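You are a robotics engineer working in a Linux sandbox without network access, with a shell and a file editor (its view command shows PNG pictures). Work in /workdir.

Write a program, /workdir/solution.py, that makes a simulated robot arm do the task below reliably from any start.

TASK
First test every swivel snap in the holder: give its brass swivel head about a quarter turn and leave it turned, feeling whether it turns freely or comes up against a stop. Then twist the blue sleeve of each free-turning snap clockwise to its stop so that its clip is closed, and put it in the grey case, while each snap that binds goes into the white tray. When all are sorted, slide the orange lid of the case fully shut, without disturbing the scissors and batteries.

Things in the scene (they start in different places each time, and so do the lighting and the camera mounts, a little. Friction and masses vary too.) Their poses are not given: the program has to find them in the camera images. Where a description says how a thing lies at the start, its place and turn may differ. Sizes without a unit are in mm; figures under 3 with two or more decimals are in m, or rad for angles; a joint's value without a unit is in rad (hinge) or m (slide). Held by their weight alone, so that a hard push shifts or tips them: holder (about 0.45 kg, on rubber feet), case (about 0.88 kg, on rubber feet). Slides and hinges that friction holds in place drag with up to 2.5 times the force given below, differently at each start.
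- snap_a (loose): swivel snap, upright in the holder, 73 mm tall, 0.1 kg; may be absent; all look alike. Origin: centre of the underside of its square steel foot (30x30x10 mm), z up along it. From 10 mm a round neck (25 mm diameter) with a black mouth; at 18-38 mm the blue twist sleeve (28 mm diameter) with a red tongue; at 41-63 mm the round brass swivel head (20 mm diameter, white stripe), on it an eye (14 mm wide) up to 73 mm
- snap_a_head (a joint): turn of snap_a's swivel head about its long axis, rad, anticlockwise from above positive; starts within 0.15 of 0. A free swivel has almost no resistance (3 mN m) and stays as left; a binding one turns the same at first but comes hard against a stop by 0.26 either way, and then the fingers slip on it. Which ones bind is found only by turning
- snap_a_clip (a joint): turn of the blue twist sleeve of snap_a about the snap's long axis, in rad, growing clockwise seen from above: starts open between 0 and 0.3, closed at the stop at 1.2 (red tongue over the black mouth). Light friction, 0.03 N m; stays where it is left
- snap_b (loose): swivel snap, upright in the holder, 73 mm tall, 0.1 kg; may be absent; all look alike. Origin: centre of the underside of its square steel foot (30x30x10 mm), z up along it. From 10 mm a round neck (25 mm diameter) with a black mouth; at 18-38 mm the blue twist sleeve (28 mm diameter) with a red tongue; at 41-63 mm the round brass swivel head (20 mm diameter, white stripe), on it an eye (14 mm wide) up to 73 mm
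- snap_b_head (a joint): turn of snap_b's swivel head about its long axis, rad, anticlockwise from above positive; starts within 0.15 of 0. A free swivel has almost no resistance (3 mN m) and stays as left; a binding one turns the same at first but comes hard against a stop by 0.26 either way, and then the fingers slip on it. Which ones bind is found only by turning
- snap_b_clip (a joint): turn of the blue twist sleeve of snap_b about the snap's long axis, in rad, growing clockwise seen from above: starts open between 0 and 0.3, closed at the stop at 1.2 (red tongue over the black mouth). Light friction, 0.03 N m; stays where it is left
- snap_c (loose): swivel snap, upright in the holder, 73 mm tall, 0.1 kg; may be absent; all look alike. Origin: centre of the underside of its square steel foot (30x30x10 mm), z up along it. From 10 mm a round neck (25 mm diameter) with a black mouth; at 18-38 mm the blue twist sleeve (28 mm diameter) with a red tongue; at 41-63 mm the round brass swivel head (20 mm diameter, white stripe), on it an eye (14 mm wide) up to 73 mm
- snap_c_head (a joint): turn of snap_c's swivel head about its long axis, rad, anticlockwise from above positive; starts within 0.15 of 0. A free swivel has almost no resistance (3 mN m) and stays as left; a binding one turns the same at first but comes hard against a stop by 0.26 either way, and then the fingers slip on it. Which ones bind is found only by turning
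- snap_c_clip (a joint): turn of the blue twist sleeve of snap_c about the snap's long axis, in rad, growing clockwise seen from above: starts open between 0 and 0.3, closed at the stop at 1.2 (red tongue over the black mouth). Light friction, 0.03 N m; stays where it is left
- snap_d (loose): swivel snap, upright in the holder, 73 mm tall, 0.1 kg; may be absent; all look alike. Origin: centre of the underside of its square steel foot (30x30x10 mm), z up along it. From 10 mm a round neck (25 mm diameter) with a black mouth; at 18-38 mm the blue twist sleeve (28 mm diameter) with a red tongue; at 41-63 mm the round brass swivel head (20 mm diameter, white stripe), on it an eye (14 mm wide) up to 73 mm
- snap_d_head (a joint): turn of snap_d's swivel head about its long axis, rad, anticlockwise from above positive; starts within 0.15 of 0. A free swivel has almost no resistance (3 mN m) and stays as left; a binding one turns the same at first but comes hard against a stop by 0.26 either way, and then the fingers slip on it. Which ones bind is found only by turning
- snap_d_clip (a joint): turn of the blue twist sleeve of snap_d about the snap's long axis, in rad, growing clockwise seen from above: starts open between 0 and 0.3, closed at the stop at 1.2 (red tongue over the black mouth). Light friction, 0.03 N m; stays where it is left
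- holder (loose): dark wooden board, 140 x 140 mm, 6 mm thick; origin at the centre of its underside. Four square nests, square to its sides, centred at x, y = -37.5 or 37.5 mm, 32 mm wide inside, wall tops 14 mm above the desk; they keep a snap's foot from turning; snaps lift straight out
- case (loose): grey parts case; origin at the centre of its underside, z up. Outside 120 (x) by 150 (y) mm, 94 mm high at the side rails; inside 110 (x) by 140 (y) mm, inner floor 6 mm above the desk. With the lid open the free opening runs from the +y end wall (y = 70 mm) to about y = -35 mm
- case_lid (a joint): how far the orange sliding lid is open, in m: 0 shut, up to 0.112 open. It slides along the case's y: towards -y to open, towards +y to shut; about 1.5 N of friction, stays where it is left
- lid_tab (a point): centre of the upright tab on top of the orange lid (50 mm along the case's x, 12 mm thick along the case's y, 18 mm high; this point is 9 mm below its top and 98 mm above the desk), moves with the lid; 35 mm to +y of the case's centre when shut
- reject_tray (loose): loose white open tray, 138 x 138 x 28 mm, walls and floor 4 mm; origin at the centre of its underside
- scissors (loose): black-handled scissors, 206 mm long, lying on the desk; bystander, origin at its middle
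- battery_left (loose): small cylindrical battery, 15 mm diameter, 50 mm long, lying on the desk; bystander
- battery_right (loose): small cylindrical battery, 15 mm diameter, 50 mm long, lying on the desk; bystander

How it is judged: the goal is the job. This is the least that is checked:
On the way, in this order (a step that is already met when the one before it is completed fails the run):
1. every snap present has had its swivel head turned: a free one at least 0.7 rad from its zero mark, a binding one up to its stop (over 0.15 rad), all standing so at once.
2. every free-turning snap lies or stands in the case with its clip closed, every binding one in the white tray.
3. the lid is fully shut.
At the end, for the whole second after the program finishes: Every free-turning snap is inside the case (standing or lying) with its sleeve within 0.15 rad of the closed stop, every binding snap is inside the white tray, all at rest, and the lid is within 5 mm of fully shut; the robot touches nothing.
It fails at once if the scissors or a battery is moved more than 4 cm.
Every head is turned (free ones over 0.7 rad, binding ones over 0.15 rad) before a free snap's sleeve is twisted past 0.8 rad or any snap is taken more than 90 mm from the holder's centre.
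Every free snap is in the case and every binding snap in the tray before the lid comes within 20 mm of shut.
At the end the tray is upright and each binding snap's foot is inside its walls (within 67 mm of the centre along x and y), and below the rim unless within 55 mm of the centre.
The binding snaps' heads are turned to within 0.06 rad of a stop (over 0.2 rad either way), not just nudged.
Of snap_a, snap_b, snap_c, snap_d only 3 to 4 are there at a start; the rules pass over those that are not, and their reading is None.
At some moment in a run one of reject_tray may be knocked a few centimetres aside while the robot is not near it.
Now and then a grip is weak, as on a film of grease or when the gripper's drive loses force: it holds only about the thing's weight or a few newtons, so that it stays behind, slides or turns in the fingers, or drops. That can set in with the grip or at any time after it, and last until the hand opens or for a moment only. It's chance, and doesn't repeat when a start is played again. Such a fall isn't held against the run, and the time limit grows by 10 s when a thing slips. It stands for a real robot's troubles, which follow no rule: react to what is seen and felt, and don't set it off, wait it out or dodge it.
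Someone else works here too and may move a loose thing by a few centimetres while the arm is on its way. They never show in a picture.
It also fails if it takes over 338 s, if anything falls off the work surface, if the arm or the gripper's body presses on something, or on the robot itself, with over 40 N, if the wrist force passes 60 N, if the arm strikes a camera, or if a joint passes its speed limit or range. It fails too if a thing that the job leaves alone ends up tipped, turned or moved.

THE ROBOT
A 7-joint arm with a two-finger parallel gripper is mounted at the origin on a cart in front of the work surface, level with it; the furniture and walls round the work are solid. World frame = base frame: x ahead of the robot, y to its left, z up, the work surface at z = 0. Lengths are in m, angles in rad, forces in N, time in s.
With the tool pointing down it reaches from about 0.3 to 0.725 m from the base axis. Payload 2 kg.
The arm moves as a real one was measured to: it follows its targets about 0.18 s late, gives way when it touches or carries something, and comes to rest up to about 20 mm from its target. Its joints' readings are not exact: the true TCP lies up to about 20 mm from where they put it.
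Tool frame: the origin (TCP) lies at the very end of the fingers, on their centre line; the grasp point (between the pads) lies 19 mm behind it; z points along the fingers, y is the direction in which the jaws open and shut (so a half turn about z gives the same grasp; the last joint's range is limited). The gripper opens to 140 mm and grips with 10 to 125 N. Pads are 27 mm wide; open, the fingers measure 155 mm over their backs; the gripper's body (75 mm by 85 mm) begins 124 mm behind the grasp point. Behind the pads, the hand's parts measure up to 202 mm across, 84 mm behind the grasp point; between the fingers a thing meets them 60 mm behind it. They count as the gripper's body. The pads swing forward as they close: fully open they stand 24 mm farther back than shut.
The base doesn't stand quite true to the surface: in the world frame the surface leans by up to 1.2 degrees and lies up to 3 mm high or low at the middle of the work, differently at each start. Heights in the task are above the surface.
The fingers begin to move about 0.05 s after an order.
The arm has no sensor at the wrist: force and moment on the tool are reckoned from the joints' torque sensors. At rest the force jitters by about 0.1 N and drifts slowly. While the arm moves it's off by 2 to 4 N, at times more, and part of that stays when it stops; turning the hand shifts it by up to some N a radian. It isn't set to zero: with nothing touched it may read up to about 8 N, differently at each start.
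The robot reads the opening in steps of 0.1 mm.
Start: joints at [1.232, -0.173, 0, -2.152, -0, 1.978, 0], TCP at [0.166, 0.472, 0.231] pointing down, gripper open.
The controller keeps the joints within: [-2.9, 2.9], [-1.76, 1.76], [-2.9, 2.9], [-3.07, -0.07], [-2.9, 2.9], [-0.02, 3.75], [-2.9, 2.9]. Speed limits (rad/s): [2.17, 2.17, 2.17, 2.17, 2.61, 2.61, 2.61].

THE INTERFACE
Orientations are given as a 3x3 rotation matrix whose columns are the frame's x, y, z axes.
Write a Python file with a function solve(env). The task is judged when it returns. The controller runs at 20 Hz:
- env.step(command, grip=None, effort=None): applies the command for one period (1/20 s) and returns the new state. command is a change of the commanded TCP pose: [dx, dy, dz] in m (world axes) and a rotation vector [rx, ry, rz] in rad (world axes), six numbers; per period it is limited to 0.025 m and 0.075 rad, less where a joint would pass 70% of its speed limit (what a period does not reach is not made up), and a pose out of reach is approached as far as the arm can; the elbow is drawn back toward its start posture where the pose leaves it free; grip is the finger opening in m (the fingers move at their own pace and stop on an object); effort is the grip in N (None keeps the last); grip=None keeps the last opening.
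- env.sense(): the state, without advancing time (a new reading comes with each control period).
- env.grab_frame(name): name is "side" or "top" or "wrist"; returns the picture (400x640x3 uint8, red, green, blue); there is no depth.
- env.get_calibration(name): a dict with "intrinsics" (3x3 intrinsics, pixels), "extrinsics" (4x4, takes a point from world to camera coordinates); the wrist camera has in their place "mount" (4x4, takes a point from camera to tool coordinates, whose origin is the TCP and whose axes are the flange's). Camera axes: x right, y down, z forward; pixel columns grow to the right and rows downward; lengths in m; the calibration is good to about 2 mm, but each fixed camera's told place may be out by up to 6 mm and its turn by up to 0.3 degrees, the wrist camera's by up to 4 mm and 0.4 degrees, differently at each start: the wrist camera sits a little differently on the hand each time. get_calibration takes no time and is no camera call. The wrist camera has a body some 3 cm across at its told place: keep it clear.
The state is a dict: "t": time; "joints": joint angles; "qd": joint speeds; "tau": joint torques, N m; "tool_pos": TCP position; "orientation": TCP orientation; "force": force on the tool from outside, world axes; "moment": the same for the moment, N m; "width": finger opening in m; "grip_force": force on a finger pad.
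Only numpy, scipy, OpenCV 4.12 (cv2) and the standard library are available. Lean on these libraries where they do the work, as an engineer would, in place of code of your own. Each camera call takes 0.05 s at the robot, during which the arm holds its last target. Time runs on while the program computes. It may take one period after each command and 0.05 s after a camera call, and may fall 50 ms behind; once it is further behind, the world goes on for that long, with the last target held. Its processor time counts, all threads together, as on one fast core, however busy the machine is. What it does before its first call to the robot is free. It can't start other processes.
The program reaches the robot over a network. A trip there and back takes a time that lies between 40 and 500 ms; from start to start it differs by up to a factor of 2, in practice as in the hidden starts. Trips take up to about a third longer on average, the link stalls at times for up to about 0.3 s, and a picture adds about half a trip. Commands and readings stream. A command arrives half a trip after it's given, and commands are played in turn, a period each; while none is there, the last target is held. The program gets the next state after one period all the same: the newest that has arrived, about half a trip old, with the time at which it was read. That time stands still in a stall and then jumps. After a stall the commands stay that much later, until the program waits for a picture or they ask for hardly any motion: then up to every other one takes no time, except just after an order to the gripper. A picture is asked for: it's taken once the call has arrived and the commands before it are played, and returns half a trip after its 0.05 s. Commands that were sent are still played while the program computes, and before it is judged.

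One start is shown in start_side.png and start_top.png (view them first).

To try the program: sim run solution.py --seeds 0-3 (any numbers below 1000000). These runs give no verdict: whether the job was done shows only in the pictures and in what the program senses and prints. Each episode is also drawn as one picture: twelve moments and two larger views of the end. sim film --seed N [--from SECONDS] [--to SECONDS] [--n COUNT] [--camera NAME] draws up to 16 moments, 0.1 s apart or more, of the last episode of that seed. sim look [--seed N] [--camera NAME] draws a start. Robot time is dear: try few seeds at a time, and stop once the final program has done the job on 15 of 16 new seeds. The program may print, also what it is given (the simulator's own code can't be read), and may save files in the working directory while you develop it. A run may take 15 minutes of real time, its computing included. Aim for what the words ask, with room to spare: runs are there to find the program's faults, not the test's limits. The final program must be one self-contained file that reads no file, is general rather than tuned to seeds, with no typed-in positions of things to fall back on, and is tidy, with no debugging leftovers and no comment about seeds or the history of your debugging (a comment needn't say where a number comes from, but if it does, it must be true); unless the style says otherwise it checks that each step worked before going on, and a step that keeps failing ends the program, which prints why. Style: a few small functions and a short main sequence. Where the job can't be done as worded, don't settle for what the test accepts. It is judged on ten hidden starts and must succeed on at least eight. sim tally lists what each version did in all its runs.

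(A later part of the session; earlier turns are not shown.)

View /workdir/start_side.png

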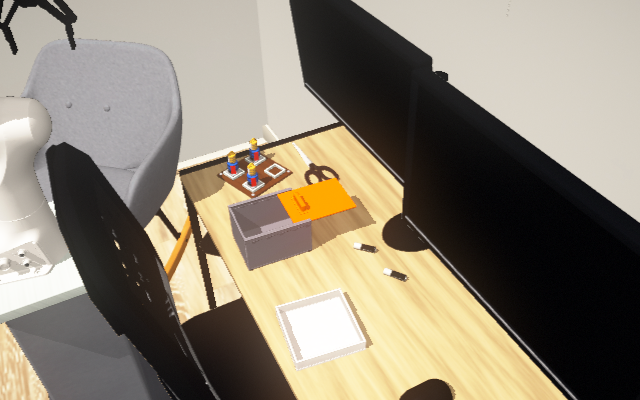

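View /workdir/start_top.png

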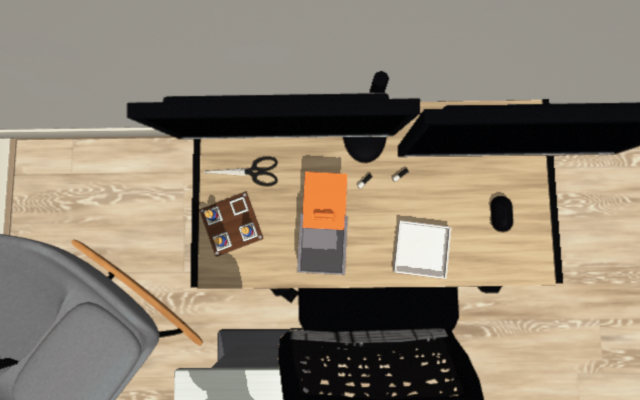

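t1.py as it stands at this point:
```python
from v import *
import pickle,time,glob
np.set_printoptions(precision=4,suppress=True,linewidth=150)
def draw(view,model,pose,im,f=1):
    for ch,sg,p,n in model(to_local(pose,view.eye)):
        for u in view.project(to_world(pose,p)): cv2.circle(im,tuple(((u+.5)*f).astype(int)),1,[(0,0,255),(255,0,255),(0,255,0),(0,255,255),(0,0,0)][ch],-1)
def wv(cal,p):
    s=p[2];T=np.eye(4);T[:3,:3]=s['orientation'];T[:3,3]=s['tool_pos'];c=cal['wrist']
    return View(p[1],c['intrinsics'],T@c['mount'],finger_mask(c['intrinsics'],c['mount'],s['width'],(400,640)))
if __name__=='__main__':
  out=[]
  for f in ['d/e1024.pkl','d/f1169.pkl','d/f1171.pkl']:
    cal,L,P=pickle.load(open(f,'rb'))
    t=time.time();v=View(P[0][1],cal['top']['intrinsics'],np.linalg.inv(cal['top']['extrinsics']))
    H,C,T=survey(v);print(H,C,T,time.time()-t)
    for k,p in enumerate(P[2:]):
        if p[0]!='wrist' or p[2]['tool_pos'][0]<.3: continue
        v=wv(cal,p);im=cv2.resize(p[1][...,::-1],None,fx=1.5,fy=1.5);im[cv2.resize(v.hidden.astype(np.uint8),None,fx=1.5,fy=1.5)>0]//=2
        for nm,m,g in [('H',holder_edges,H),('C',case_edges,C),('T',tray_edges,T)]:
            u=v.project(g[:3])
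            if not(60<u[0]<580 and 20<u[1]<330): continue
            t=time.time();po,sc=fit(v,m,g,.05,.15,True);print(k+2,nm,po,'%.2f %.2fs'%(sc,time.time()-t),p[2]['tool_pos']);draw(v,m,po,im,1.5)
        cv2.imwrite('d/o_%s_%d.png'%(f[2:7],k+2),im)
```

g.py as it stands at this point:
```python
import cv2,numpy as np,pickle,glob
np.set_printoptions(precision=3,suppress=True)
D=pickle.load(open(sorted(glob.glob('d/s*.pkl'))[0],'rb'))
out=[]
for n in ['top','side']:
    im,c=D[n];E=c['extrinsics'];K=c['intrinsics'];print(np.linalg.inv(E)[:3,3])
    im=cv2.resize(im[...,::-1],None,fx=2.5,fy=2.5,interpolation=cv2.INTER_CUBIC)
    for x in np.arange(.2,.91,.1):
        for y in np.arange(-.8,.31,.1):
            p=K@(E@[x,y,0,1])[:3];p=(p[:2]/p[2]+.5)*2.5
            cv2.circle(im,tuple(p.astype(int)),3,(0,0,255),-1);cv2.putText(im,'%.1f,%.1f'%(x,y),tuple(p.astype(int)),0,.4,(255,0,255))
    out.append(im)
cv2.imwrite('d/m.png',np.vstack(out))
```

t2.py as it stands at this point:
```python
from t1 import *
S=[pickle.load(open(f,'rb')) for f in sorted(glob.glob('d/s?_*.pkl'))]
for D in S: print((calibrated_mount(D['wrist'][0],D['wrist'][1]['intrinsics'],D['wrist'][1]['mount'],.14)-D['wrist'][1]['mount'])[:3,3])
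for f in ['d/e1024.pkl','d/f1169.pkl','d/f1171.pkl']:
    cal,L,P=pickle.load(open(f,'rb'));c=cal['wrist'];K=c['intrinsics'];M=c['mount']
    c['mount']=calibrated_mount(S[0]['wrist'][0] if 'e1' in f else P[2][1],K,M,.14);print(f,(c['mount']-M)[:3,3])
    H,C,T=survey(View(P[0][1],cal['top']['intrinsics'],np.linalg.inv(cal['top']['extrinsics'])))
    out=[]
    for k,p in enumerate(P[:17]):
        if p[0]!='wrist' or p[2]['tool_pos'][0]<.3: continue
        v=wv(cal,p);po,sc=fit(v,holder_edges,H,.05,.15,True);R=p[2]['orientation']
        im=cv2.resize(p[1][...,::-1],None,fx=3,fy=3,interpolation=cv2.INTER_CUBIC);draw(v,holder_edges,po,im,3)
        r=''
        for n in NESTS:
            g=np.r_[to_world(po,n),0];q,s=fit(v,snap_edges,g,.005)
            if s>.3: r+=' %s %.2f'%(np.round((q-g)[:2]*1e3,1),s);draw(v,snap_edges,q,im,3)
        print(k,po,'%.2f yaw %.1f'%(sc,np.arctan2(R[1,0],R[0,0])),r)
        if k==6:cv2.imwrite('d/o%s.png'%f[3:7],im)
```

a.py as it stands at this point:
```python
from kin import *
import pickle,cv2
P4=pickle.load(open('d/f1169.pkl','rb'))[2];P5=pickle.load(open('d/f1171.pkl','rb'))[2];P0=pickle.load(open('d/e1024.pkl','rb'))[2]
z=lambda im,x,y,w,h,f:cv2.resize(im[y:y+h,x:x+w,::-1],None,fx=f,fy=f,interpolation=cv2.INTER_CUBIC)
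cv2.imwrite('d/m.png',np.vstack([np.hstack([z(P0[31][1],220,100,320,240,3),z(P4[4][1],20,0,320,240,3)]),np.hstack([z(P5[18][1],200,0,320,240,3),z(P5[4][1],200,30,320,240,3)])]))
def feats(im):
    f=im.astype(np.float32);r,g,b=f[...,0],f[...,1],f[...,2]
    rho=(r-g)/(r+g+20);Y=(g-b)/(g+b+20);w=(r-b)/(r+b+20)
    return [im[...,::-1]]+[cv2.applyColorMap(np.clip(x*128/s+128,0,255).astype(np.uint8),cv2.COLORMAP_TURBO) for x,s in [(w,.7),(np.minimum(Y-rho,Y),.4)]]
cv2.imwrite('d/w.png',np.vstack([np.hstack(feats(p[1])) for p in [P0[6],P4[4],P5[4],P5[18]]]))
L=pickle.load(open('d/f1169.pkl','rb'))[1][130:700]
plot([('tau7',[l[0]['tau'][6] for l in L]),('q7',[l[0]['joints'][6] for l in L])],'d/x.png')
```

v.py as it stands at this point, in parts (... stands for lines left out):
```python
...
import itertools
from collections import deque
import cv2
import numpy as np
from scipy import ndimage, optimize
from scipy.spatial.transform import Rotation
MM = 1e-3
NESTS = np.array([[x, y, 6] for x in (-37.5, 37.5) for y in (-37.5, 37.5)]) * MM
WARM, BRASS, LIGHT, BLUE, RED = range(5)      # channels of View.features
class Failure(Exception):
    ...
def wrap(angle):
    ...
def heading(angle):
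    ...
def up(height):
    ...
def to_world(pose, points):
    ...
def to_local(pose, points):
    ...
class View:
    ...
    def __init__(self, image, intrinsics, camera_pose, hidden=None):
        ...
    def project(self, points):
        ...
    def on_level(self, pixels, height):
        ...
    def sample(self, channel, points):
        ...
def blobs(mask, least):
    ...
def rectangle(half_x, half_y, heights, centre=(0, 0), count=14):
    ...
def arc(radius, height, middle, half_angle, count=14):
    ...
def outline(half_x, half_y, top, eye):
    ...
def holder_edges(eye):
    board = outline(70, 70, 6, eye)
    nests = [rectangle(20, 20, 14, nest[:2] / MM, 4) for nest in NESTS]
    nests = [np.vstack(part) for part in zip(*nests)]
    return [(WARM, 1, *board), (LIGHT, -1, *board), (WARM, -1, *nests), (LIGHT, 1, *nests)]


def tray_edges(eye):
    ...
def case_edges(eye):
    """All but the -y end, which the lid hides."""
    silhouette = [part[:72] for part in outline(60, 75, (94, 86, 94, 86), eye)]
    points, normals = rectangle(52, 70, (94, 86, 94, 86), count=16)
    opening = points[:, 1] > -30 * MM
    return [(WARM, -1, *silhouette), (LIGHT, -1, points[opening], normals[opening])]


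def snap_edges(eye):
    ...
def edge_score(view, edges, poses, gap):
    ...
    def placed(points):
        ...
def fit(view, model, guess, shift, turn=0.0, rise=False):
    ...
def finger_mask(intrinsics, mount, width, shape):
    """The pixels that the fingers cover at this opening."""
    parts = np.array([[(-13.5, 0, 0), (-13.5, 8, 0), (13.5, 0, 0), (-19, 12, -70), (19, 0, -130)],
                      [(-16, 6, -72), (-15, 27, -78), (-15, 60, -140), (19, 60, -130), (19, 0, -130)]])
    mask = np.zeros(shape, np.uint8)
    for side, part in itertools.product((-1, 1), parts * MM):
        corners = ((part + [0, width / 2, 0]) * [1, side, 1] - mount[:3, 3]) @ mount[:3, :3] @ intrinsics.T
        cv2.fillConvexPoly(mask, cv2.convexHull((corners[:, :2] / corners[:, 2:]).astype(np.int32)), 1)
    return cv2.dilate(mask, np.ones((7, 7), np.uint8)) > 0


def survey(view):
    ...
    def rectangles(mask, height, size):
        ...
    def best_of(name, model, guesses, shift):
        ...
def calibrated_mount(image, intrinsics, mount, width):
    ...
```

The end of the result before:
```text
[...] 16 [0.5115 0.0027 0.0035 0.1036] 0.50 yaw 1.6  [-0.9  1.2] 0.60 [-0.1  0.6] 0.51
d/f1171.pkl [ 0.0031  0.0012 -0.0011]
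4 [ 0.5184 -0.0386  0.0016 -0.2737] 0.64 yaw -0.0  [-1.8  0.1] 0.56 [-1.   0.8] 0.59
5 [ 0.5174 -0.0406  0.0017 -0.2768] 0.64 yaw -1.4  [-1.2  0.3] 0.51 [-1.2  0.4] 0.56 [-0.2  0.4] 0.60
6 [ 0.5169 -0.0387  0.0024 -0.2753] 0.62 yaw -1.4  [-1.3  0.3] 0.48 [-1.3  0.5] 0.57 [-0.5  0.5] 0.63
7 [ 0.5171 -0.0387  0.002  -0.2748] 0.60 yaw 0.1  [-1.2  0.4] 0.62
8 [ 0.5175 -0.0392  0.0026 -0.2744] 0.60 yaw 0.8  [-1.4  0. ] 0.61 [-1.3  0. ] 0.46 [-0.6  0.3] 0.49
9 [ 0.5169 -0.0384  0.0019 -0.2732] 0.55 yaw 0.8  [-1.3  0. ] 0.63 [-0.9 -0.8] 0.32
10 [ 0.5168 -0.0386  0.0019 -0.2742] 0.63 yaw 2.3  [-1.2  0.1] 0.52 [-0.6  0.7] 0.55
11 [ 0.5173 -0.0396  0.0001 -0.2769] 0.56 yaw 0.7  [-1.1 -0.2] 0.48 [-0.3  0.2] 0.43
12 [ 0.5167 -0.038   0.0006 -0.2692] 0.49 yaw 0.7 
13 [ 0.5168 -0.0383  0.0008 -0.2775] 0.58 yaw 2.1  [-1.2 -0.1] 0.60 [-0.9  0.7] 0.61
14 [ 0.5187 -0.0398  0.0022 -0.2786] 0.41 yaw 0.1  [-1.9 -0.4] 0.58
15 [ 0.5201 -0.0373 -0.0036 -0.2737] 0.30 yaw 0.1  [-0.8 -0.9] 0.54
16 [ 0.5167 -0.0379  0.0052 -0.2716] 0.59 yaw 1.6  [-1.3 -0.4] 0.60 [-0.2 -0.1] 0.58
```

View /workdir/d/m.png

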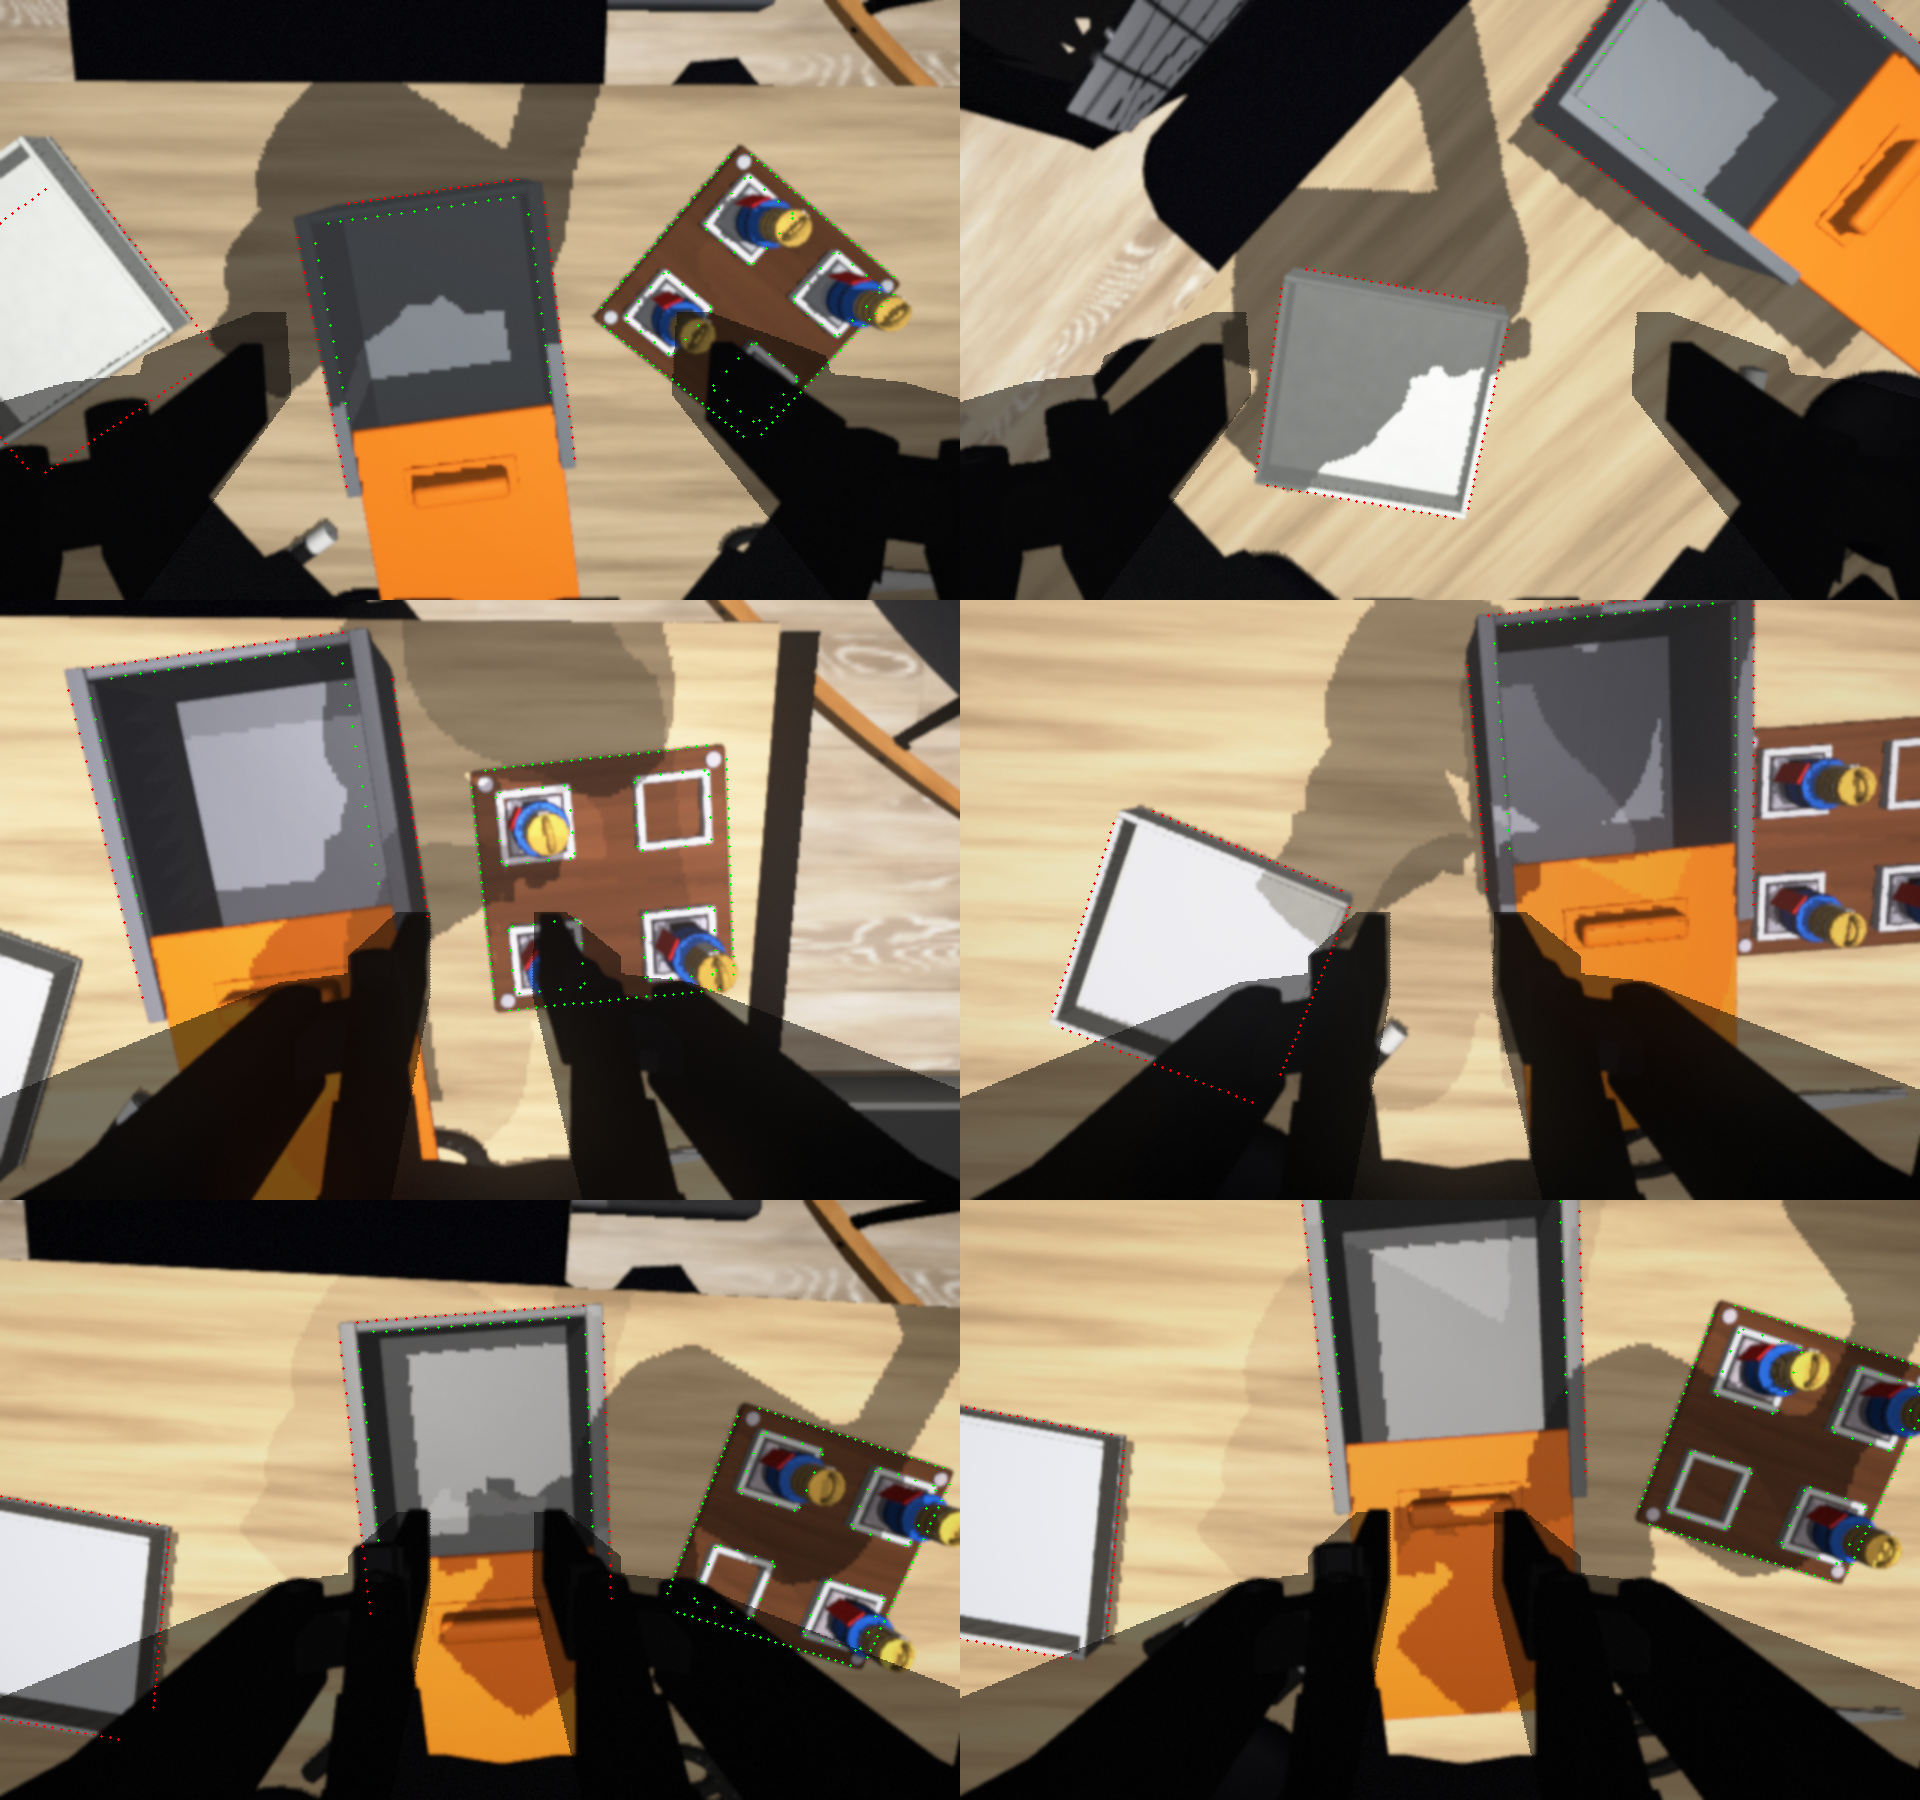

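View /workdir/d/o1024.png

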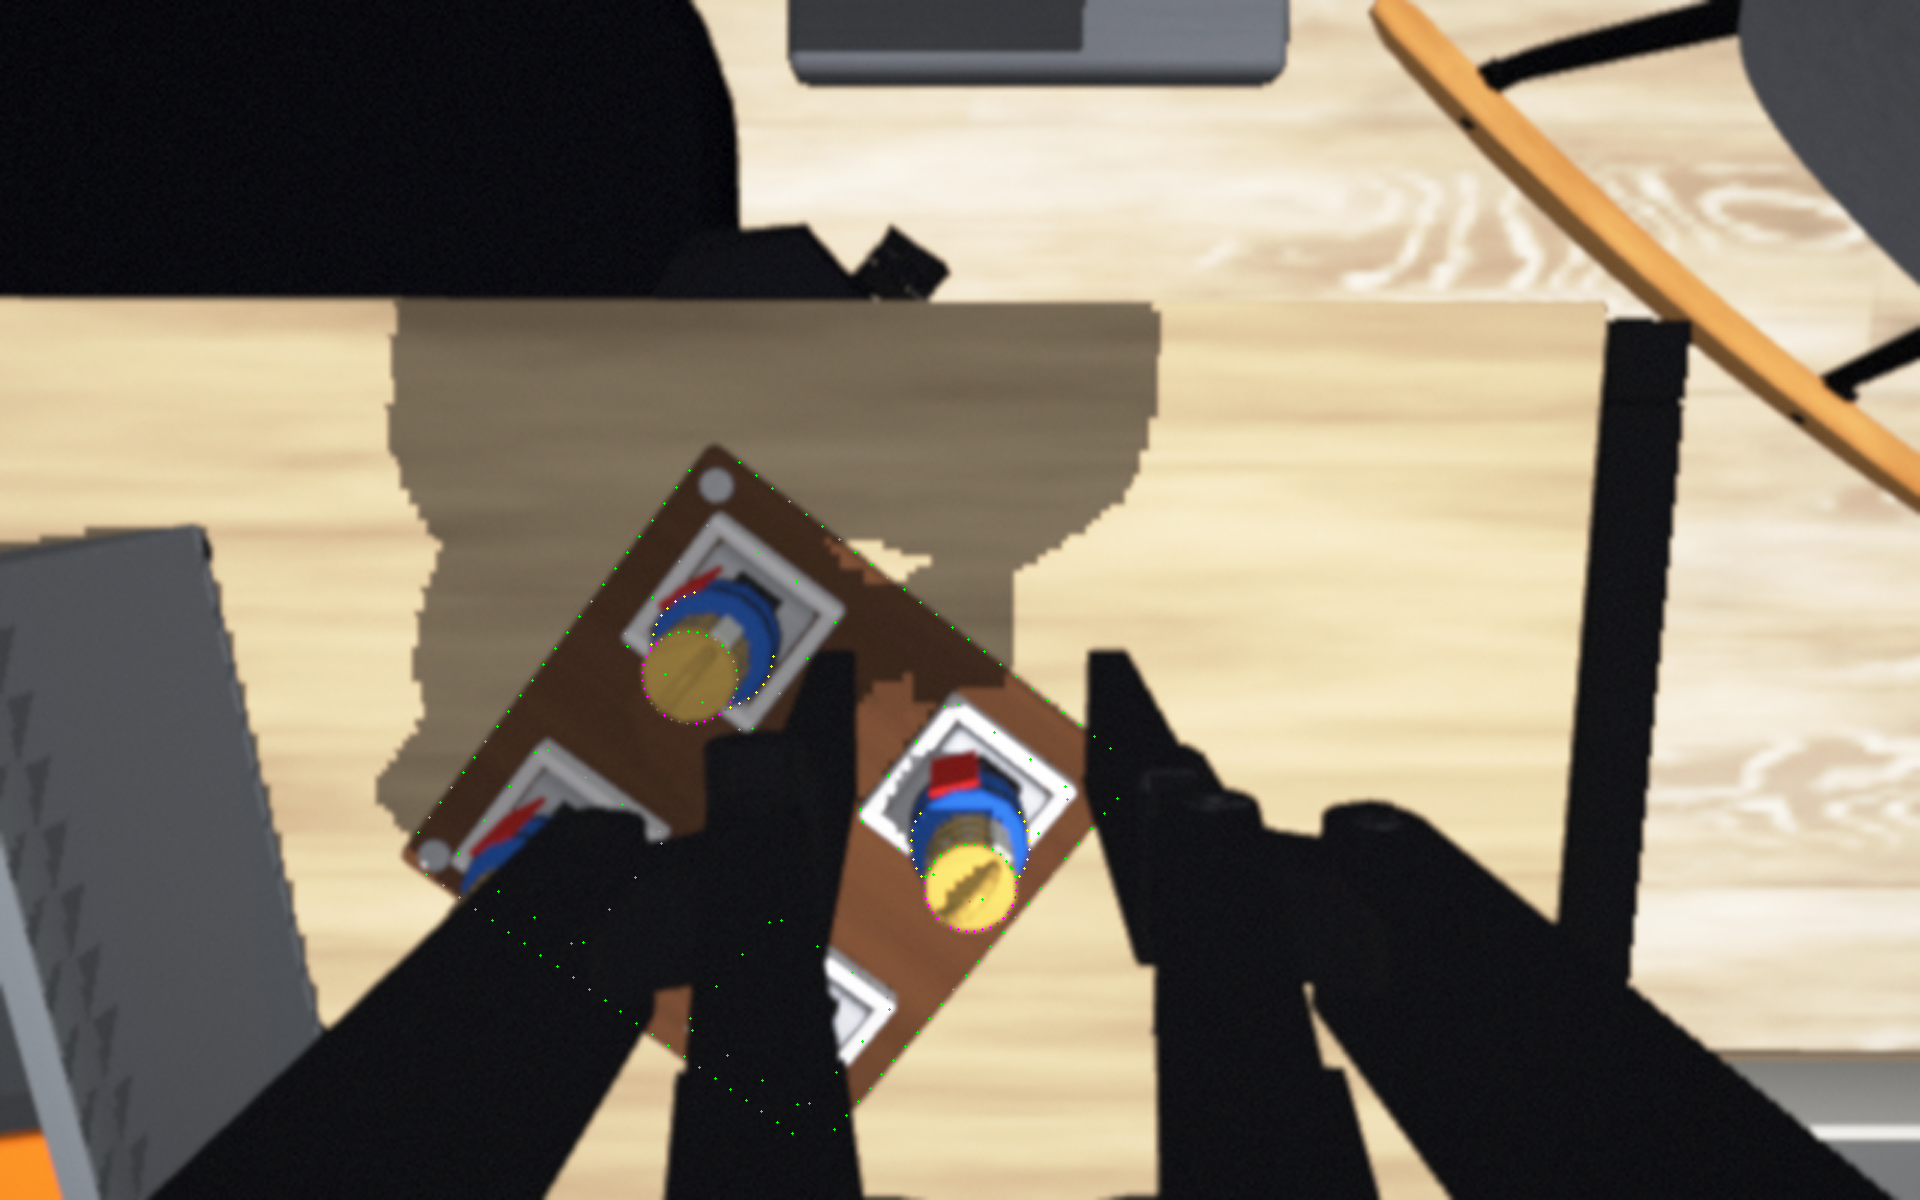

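```bash
cd /workdir; cat > t3.py <<'E'
from t1 import *
S=[pickle.load(open(f,'rb')) for f in sorted(glob.glob('d/s?_*.pkl'))]
VH=[];VC=[]
for f in ['d/e1024.pkl','d/f1169.pkl','d/f1171.pkl']:
    cal,L,P=pickle.load(open(f,'rb'));c=cal['wrist'];K=c['intrinsics'];M=c['mount']
    c['mount']=calibrated_mount(S[1]['wrist'][0] if 'e1' in f else P[2][1],K,M,.14)
    H,C,T=survey(View(P[0][1],cal['top']['intrinsics'],np.linalg.inv(cal['top']['extrinsics'])))
    for k in ([2,3,9,10,14] if 'e1' in f else [4,5,8,10]):
        v=wv(cal,P[k]);VH.append((v,fit(v,holder_edges,H,.05,.15,True)[0]));print(VH[-1][1])
    for k in ([28,30,31] if 'e1' in f else [4,11,16,17,18] if '69' in f else [4,17,18]):
        v=wv(cal,P[k]);VC.append((v,fit(v,case_edges,C,.05,.15,True)[0]))
for h in [19.5,20,20.5,21,21.5]:
    def m(eye):
        board = outline(70, 70, 6, eye)
        nests = [np.vstack(part) for part in zip(*[rectangle(h,h, 14, nest[:2] / MM, 4) for nest in NESTS])]
        return [(WARM, 1, *board), (LIGHT, -1, *board), (WARM, -1, *nests), (LIGHT, 1, *nests)]
    print(h,np.mean([fit(v,m,p,.002,.02,True)[1] for v,p in VH]))
def cm(d):
    def m(eye):
        facing = np.r_[eye[:2], -eye[:2]] > np.array([60,75] * 2) * MM
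        sil=[p[:72] for p in rectangle(d[0],75,np.where(facing,0,(94,d[3],94,d[3])),count=24)]
        points, normals = rectangle(d[1], d[2], (94, d[3], 94, d[3]), count=16);o= points[:, 1] > -30 * MM
        return [(WARM, -1, *sil), (LIGHT, -1, points[o], normals[o])]
    return m
for i,vals in enumerate([[59,60,61,62],[50,51,52,53,54,55],[69,70,71],[80,83,86,89,92]]):
    for x in vals:
        d=[60,52,70,86];d[i]=x;r=[fit(v,cm(d),p,.002,.02,True) for v,p in VC];print(d,np.mean([a[1] for a in r]),np.round([a[0][2]*1e3 for a in r],1))
# rectified lid
out=[]
for v,p in [VC[0],VC[1],VC[7],VC[10]]:
    X,Y=np.meshgrid(np.arange(-75,75,1/3),np.arange(90,-200,-1/3));pts=to_world(p,np.c_[X.ravel(),Y.ravel(),0*X.ravel()+89]*MM)
    im=cv2.remap(v.image,v.project(pts).reshape(*X.shape,2).astype(np.float32),None,cv2.INTER_CUBIC)[...,::-1].copy()
    for y in range(-190,90,10): cv2.line(im,(0,(90-y)*3),(15,(90-y)*3),(255,0,0));cv2.putText(im,str(y),(15,(90-y)*3),0,.35,(255,0,0))
    for x in range(-70,71,10): cv2.line(im,((x+75)*3,400),((x+75)*3,410),(255,0,0))
    out.append(im)
cv2.imwrite('d/m.png',np.hstack(out))
E
python3 t3.py
```

View /workdir/d/m.png

```text
[ 0.5033 -0.1294  0.0048 -0.683 ]
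[ 0.5024 -0.1246  0.0057 -0.681 ]
[ 0.5021 -0.1237  0.0067 -0.68  ]
[ 0.502  -0.1231  0.0059 -0.6807]
[ 0.5013 -0.1248  0.0049 -0.6836]
[0.5125 0.0003 0.0006 0.0985]
[ 0.5107 -0.0014  0.0014  0.0985]
[0.512  0.0008 0.001  0.0974]
[0.5102 0.002  0.0017 0.0995]
[ 0.5184 -0.0386  0.0016 -0.2737]
[ 0.5174 -0.0406  0.0017 -0.2768]
[ 0.5175 -0.0392  0.0026 -0.2744]
[ 0.5168 -0.0386  0.0019 -0.2742]
19.5 0.4976606362209418
20 0.5592296332333487
20.5 0.6008914325805975
21 0.6120544395038894
21.5 0.5878379088201039
[59, 52, 70, 86] 0.5557501241912497 [14.6  6.7  5.7  8.4 14.5  0.1 13.9 -2.8  5.1  9.6 10.2]
[60, 52, 70, 86] 0.5522127484767085 [10.4  1.6  2.2  5.  11.1 -0.3 10.  -7.5  2.7  5.6  6. ]
[61, 52, 70, 86] 0.5271754622683974 [  5.4  -3.   -1.5   1.    7.5 -21.8   4.5 -13.2  -9.2   1.9   1.9]
[62, 52, 70, 86] 0.49333386495813064 [ -0.3   7.   -3.3  -5.    2.8 -49.6  -0.6  -0.2   5.7  -2.   -1.8]
[60, 50, 70, 86] 0.4763284151558576 [10.1  1.6  6.6  4.1 11.1 -1.4  9.4 -7.8  3.9  8.5  7. ]
[60, 51, 70, 86] 0.5233035139132602 [ 10.9   2.    2.9   5.4  12.1 -16.9   9.2  -7.8   1.6   7.3   7.3]
[60, 52, 70, 86] 0.5522127484767085 [10.4  1.6  2.2  5.  11.1 -0.3 10.  -7.5  2.7  5.6  6. ]
[60, 53, 70, 86] 0.5513828095180103 [ 9.2  1.6  0.5  4.3  9.9  1.   8.4 -7.7  1.7  4.3  4.9]
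[60, 54, 70, 86] 0.5069030590977197 [ 8.3  1.7 -0.3  3.7  8.5  1.6  7.9 -7.9  4.4  2.1  3.6]
[60, 55, 70, 86] 0.45882549265048705 [ 8.8  1.5 -0.3  4.3  9.8 20.6  8.4 -8.7  3.6 -0.1  4.7]
[60, 52, 69, 86] 0.5307298876910721 [ 10.3   1.6   2.2   5.   11.2   0.4   9.8  -7.6 -12.    5.4   5.9]
[60, 52, 70, 86] 0.5522127484767085 [10.4  1.6  2.2  5.  11.1 -0.3 10.  -7.5  2.7  5.6  6. ]
[60, 52, 71, 86] 0.5557320834865092 [10.2  1.6  2.3  4.9 11.2  3.8 10.2 -7.8  3.3  5.6  6. ]
[60, 52, 70, 80] 0.5538171018990948 [10.4  1.7  2.1  4.9 11.1  1.4  9.9 -7.5  4.3  5.5  6. ]
[60, 52, 70, 83] 0.5534422172631659 [10.4  1.5  2.4  4.8 11.2 -0.2 10.  -7.5  2.8  5.5  6. ]
[60, 52, 70, 86] 0.5522127484767085 [10.4  1.6  2.2  5.  11.1 -0.3 10.  -7.5  2.7  5.6  6. ]
[60, 52, 70, 89] 0.552828533153844 [10.3  1.7  2.   4.7 11.1 -7.8 10.  -7.5  1.5  5.5  6. ]
[60, 52, 70, 92] 0.5518640057937009 [10.4  1.7  1.9  4.5 11.2  2.4  9.8 -7.5 -0.4  5.5  6. ]
```

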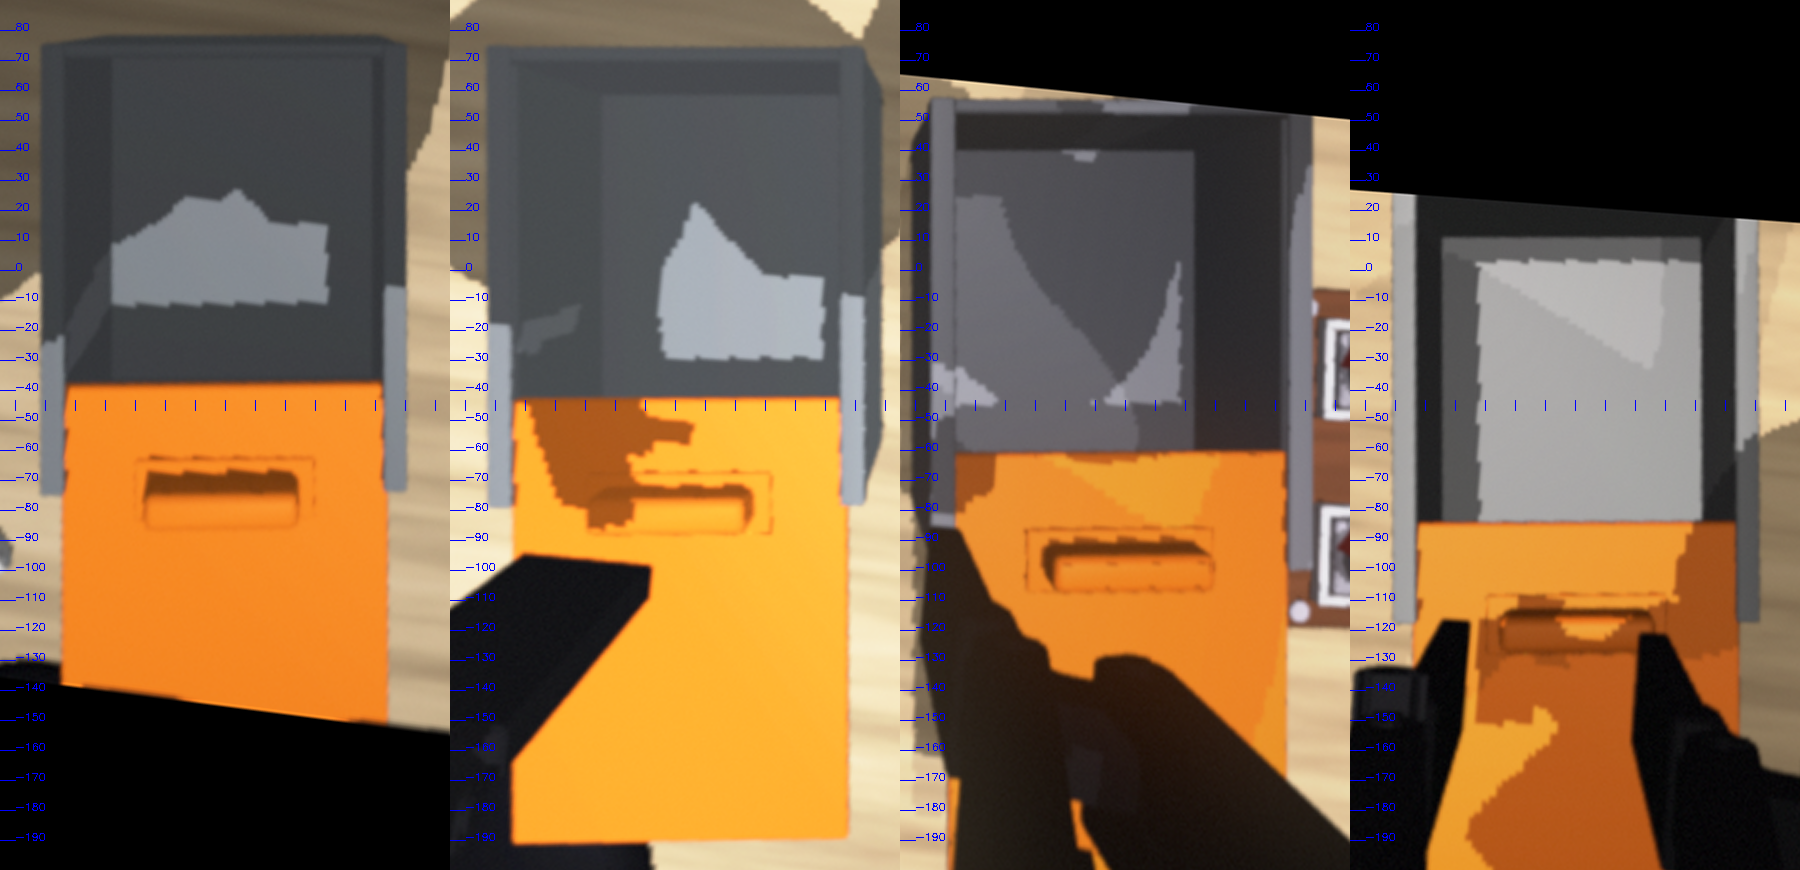

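```bash
cd /workdir; cat > g.py <<'E'
import numpy as np,pickle,glob
D=pickle.load(open(sorted(glob.glob('d/s?_*.pkl'))[0],'rb'))
import cv2
Ps=[D[n][1]['intrinsics']@D[n][1]['extrinsics'][:3] for n in ['top','side']]
for nm,a,b in [('Rmon bl',(970,383),(992,527)),('Rmon tl',(1035,270),(1020,185)),('Lmon bl',(418,342),(748,185))]:
    X=cv2.triangulatePoints(*Ps,np.array(a)/2.5,np.array(b)/2.5).ravel();print(nm,X[:3]/X[3])
E
python3 g.py
python3 - <<'E'
s=open('v.py').read()
s=s.replace("rectangle(20, 20, 14","rectangle(21, 21, 14").replace("rectangle(52, 70","rectangle(52.5, 70")
s=s.replace("(-15, 60, -140), (19, 60, -130)","(-15, 46, -140), (19, 46, -130)")
s+='''

# ---------------------------------------------------------------- the arm

class Arm:
    """Moves the hand, pointing down, and trims out the error that joint friction leaves."""

    def __init__(self, env):
        self.env, self.state = env, env.sense()
        self.goal, self.rotation = self.state["tool_pos"].copy(), self.state["orientation"].copy()
        self.trail = deque([self.state] * 4, maxlen=4)
        calibration = env.get_calibration("wrist")
        self.intrinsics = calibration["intrinsics"]
        self.mount = calibrated_mount(env.grab_frame("wrist"), self.intrinsics, calibration["mount"],
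                                      self.state["width"])

    @property
    def yaw(self):
        return np.arctan2(self.rotation[1, 0], self.rotation[0, 0])

    def step(self, shift=(0, 0, 0), turn=(0, 0, 0), **gripper):
        self.state = self.env.step(np.r_[shift, turn], **gripper)
        self.rotation = Rotation.from_rotvec(turn).as_matrix() @ self.rotation
        self.trail.append(self.state)

    def velocity(self):
        old = self.trail[0]
        return (self.state["tool_pos"] - old["tool_pos"]) / max(self.state["t"] - old["t"], 0.1)

    def error(self):
        """How far from the goal the hand will be when the commands under way are played."""
        return self.goal - self.state["tool_pos"] - LAG * self.velocity()

    def trim(self, slack=0.6 * MM):
        error = self.error()
        return np.sign(error) * np.clip(2 * abs(error), 5 * MM, 20 * MM) * (abs(error) > slack) * PERIOD

    def move(self, position, yaw=None, speed=0.25, until=None):
        """Go in a straight line; stop early and return True as soon as until() holds."""
        yaw = self.yaw if yaw is None else yaw
        path, turn = position - self.goal, up(yaw - self.yaw)
        level = Rotation.from_rotvec(up(self.yaw)).as_matrix() @ np.diag([1, -1, -1])
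        turn += Rotation.from_matrix(level @ self.rotation.T).as_rotvec()
        length = np.linalg.norm(path)
        duration = max(1.5 * length / speed, 1.5 * np.linalg.norm(turn) / 1.3, 3 * np.sqrt(length), 0.2)
        phase = np.linspace(0, 1, int(duration / PERIOD) + 1)
        for share in np.diff(phase ** 2 * (3 - 2 * phase)):
            self.goal = self.goal + share * path
            self.step(share * path + self.trim() * (abs(path) < 5 * MM), share * turn)
            if until and until():
                return True
        return False

    def rest(self):
        """Wait until the hand stands still."""
        for count in range(40):
            self.step()
            spin = abs(self.state["joints"][6] - self.trail[0]["joints"][6])
            if count >= 5 and np.linalg.norm(self.velocity()) < 3 * MM and spin < 0.005:
                return

    def settle(self, tolerance=1.2 * MM):
        """Trim until the hand stands at its goal; the height may be twice as far out."""
        for _ in range(5):
            self.step()
        for _ in range(60):
            errors = np.abs([self.error(), self.goal - self.state["tool_pos"]])
            if (errors < tolerance * np.array([1, 1, 2])).all():
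                return
            self.step(self.trim())

    def grip(self, width, effort=None):
        """Move the fingers and return the opening at which they stop."""
        self.step(grip=width, effort=effort)
        for count in range(50):
            self.step()
            old = self.trail[0]
            stopped = abs(self.state["width"] - old["width"]) < 0.15 * MM and self.state["t"] > old["t"] + 0.1
            if abs(self.state["width"] - width) < 0.5 * MM or (stopped and count >= 10):
                break
        return self.state["width"]

    def twist(self, angle, rate):
        """Turn the hand about the vertical, feeling for a stop; return whether it met one."""
        torques = [np.mean([state["moment"][2] for state in self.trail])]
        for _ in range(int(abs(angle) / rate / PERIOD)):
            self.step(self.trim(1.5 * MM) * [1, 1, 0], up(np.sign(angle) * rate * PERIOD))
            torques.append(self.state["moment"][2])
            if len(torques) > 5 and np.sign(angle) * (torques[0] - np.median(torques[-5:])) > STOP_TORQUE:
                self.rest()
                return True
        self.rest()
        return False

    def look(self):
        image = self.env.grab_frame("wrist")
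        self.step()
        tool = np.eye(4)
        tool[:3, :3], tool[:3, 3] = self.state["orientation"], self.state["tool_pos"]
        hidden = finger_mask(self.intrinsics, self.mount, self.state["width"], image.shape[:2])
        return View(image, self.intrinsics, tool @ self.mount, hidden)
'''
s=s.replace("MM = 1e-3\n","MM = 1e-3\nPERIOD = 0.05\nLAG = 0.4\nSTOP_TORQUE = 9\n")
open('v.py','w').write(s)
E
cat > devwrap.py <<'E'

import pickle as _pk, os as _os, traceback as _tb
class _Env:
    def __init__(s,e): s.e=e;s.L=[];s.P=[];s.N=[];s.c=np.zeros(6);s.pend=None
    def sense(s): return s.e.sense()
    def get_calibration(s,n): return s.e.get_calibration(n)
    def step(s,c,**k):
        r=s.e.step(c,**k);s.c=s.c+c;s.L.append((dict(r),s.c,k))
        if s.pend is not None: s.P.append((*s.pend,dict(r)));s.pend=None
        return r
    def grab_frame(s,n):
        im=s.e.grab_frame(n)
        if s.pend is not None: s.P.append((*s.pend,dict(s.e.sense())))
        s.pend=(n,im);return im
_solve=solve;_fit=fit;_print=print
def solve(env):
    global fit,print
    np.set_printoptions(precision=4,suppress=True,linewidth=170)
    e=_Env(env);F=[]
    def fit(view,model,guess,*a,**k):
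        r=_fit(view,model,guess,*a,**k);F.append((len(e.P)-1,model.__name__,np.array(guess),r));return r
    def print(*a): _print('%.1f'%env.sense()['t'],*a)
    try: _solve(e)
    except Exception: _print(_tb.format_exc())
    fn='/workdir/d/r%d.pkl'%_os.getpid();_print(fn)
    _pk.dump(({n:env.get_calibration(n) for n in ['side','top','wrist']},e.L,e.P,F),open(fn,'wb'))
E
cat > x1.py <<'E'

def solve(env):
    arm=Arm(env);arm.step(grip=.046)
    c=env.get_calibration('top')
    H,C,T=survey(View(env.grab_frame('top'),c['intrinsics'],np.linalg.inv(c['extrinsics'])))
    arm.move(np.r_[H[:2]+[.06,0],.18],0);arm.rest();v=arm.look()
    H,sc=fit(v,holder_edges,H,.06,.2,True);print(H,sc)
    S=[]
    for n in NESTS:
        q,s=fit(v,snap_edges,np.r_[to_world(H,n),0],.004);print(s)
        if s>.3:S.append(n)
    def approach(n,h,yaw):
        nonlocal H
        arm.move(to_world(H,n)+up(.1),yaw);arm.rest();v=arm.look()
        H2,sc=fit(v,holder_edges,H,.05,.2,True);print('hover',H2,sc);H=H2
        q,s=fit(v,snap_edges,np.r_[to_world(H,n),0],.004)
        for i in range(3):
            arm.move(q[:3]+up(h),speed=.1);arm.settle();v=arm.look()
            q,s=fit(v,snap_edges,q,.005);e=q[:3]+up(h)-arm.state['tool_pos'];print('  low',e*1e3,s)
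            if np.hypot(*e[:2])<.0018:break
        return q
    for k,n in enumerate(S):
        q=approach(n,.047,H[3]-.7)
        print('w',arm.grip(0,10),arm.state['grip_force']);arm.twist(1.57,.8);arm.grip(.046);arm.look();print(arm.state['width'])
        arm.move(q[:3]+up(.1))
    for k,n in enumerate(S[:2]):
        q=approach(n,.026,H[3]+1.1)
        print('w',arm.grip(0,10),arm.state['grip_force']);arm.twist(-1.55,.8);arm.grip(.046);arm.look()
        arm.move(q[:3]+up(.1))
E
cat v.py x1.py devwrap.py > dev.py; sim run dev.py --seeds 5-6
```

```text
Rmon bl [ 0.69650307 -0.42763646  0.13387015]
Rmon tl [ 0.7068297  -0.42376863  0.45421365]
Lmon bl [0.74771544 0.12683767 0.14153987]
seed 5: ran (66.26 s, 1.38 s of it while the program computed)
  peaks (forces smoothed over 0.04 s; joint_speed as a share of its limit): {'wrist_N': 3.64, 'joint_speed': 0.55}; upsets: ['reject_tray knocked at 21.3 s']
  printed:
    6.4 [ 0.5178 -0.0399  0.0002 -0.2791] 0.7134766791276871
    6.4 0.6644385528564453
    6.4 0.5615147018432617
    6.4 0.02769912242889404
    6.4 0.6223709869384766
    8.6 hover [ 0.5171 -0.0386  0.0012 -0.2757] 0.6392571585518974
    12.0   low [ 0.3534  1.6815 -0.1488] 0.5366577911376953
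    12.6 w 0.019091999999999998 12.114160617347807
    16.2 0.046028
    19.7 hover [ 0.5175 -0.037   0.0032 -0.2753] 0.6481216106008976
    24.1   low [1.0499 1.3685 1.1739] 0.5198870468139648
    24.6 w 0.019091999999999998 11.902587409713306
    28.1 0.046028
    31.5 hover [ 0.5191 -0.0371  0.001  -0.0696] 0.6357438058564158
    34.2   low [-1.1331  0.9118 -0.7207] 0.5494482040405273
    34.8 w 0.019091999999999998 12.55185216665268
    38.5 0.046028
    41.3 hover [ 0.519  -0.0375  0.0006 -0.0644] 0.5889556638656124
    43.2   low [-0.5578  3.3206 -2.1534] 0.5459061050415039
    44.3   low [-1.0043  0.0149 -2.1531] 0.568758544921875
    45.0 w 0.026935999999999998 12.540167263650801
    51.9 hover [ 0.5196 -0.0395  0.0028 -0.1968] 0.707587486089662
    56.7   low [-0.1204  3.7222  1.6922] 0.502657127380371
    60.0   low [-0.4598  0.244   1.1443] 0.519661636352539
    60.6 w 0.026935999999999998 12.711759209632874
    /workdir/d/r1426.pkl
seed 6: ran (70.24 s, 1.4 s of it while the program computed)
  peaks (forces smoothed over 0.04 s; joint_speed as a share of its limit): {'wrist_N': 5.82, 'joint_speed': 0.54}; upsets: ['reject_tray knocked at 8.0 s']
  printed:
    8.2 [ 0.5315 -0.1549  0.0022  0.0902] 0.7003655433654785
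    8.2 0.06936065196990966
    8.2 0.4805664825439453
    8.2 0.5019327926635743
    8.2 0.5039222717285157
    10.4 hover [ 0.5315 -0.1527  0.0048  0.0911] 0.5765623993925996
    15.0   low [-0.9254  0.5446 -2.2132] 0.49134723663330077
    15.6 w 0.018944 13.235472589731216
    19.2 0.046028
    23.0 hover [ 0.5303 -0.1536  0.0017  0.0939] 0.6706953238177773
    24.6   low [ 0.1484  1.9793 -1.0501] 0.5060269165039063
    28.5   low [-1.0639  0.6891  0.4934] 0.5016726684570313
    29.0 w 0.019091999999999998 13.198794722557068
    32.6 0.046028
    36.1 hover [ 0.5311 -0.1528  0.0041  0.0937] 0.6819274181456078
    38.5   low [-0.9749  1.5413 -1.1864] 0.48441200256347655
    39.6   low [-1.1883  0.759  -0.0314] 0.47556510925292966
    40.2 w 0.018944 13.517874777317047
    43.9 0.046028
    46.6 hover [ 0.5332 -0.151   0.0047  0.1905] 0.6652138233184814
    48.6   low [-0.6936  1.8115  1.8887] 0.47675647735595705
    49.7   low [-0.7562  1.3791  1.7755] 0.4797124099731445
    50.3 w 0.026935999999999998 13.234372437000275
    57.4 hover [ 0.527  -0.1572  0.0017 -0.0076] 0.6521959900856018
    62.1   low [-2.3528  4.325   0.7058] 0.5004929733276368
    63.9   low [0.6016 0.2277 0.2584] 0.4993729019165039
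    64.5 w 0.026935999999999998 13.59675785667605
    /workdir/d/r1427.pkl
seed 5 drawn, picture: /workdir/pics/film_7_5.png
seed 6 drawn, picture: /workdir/pics/film_7_6.png
2 run
```

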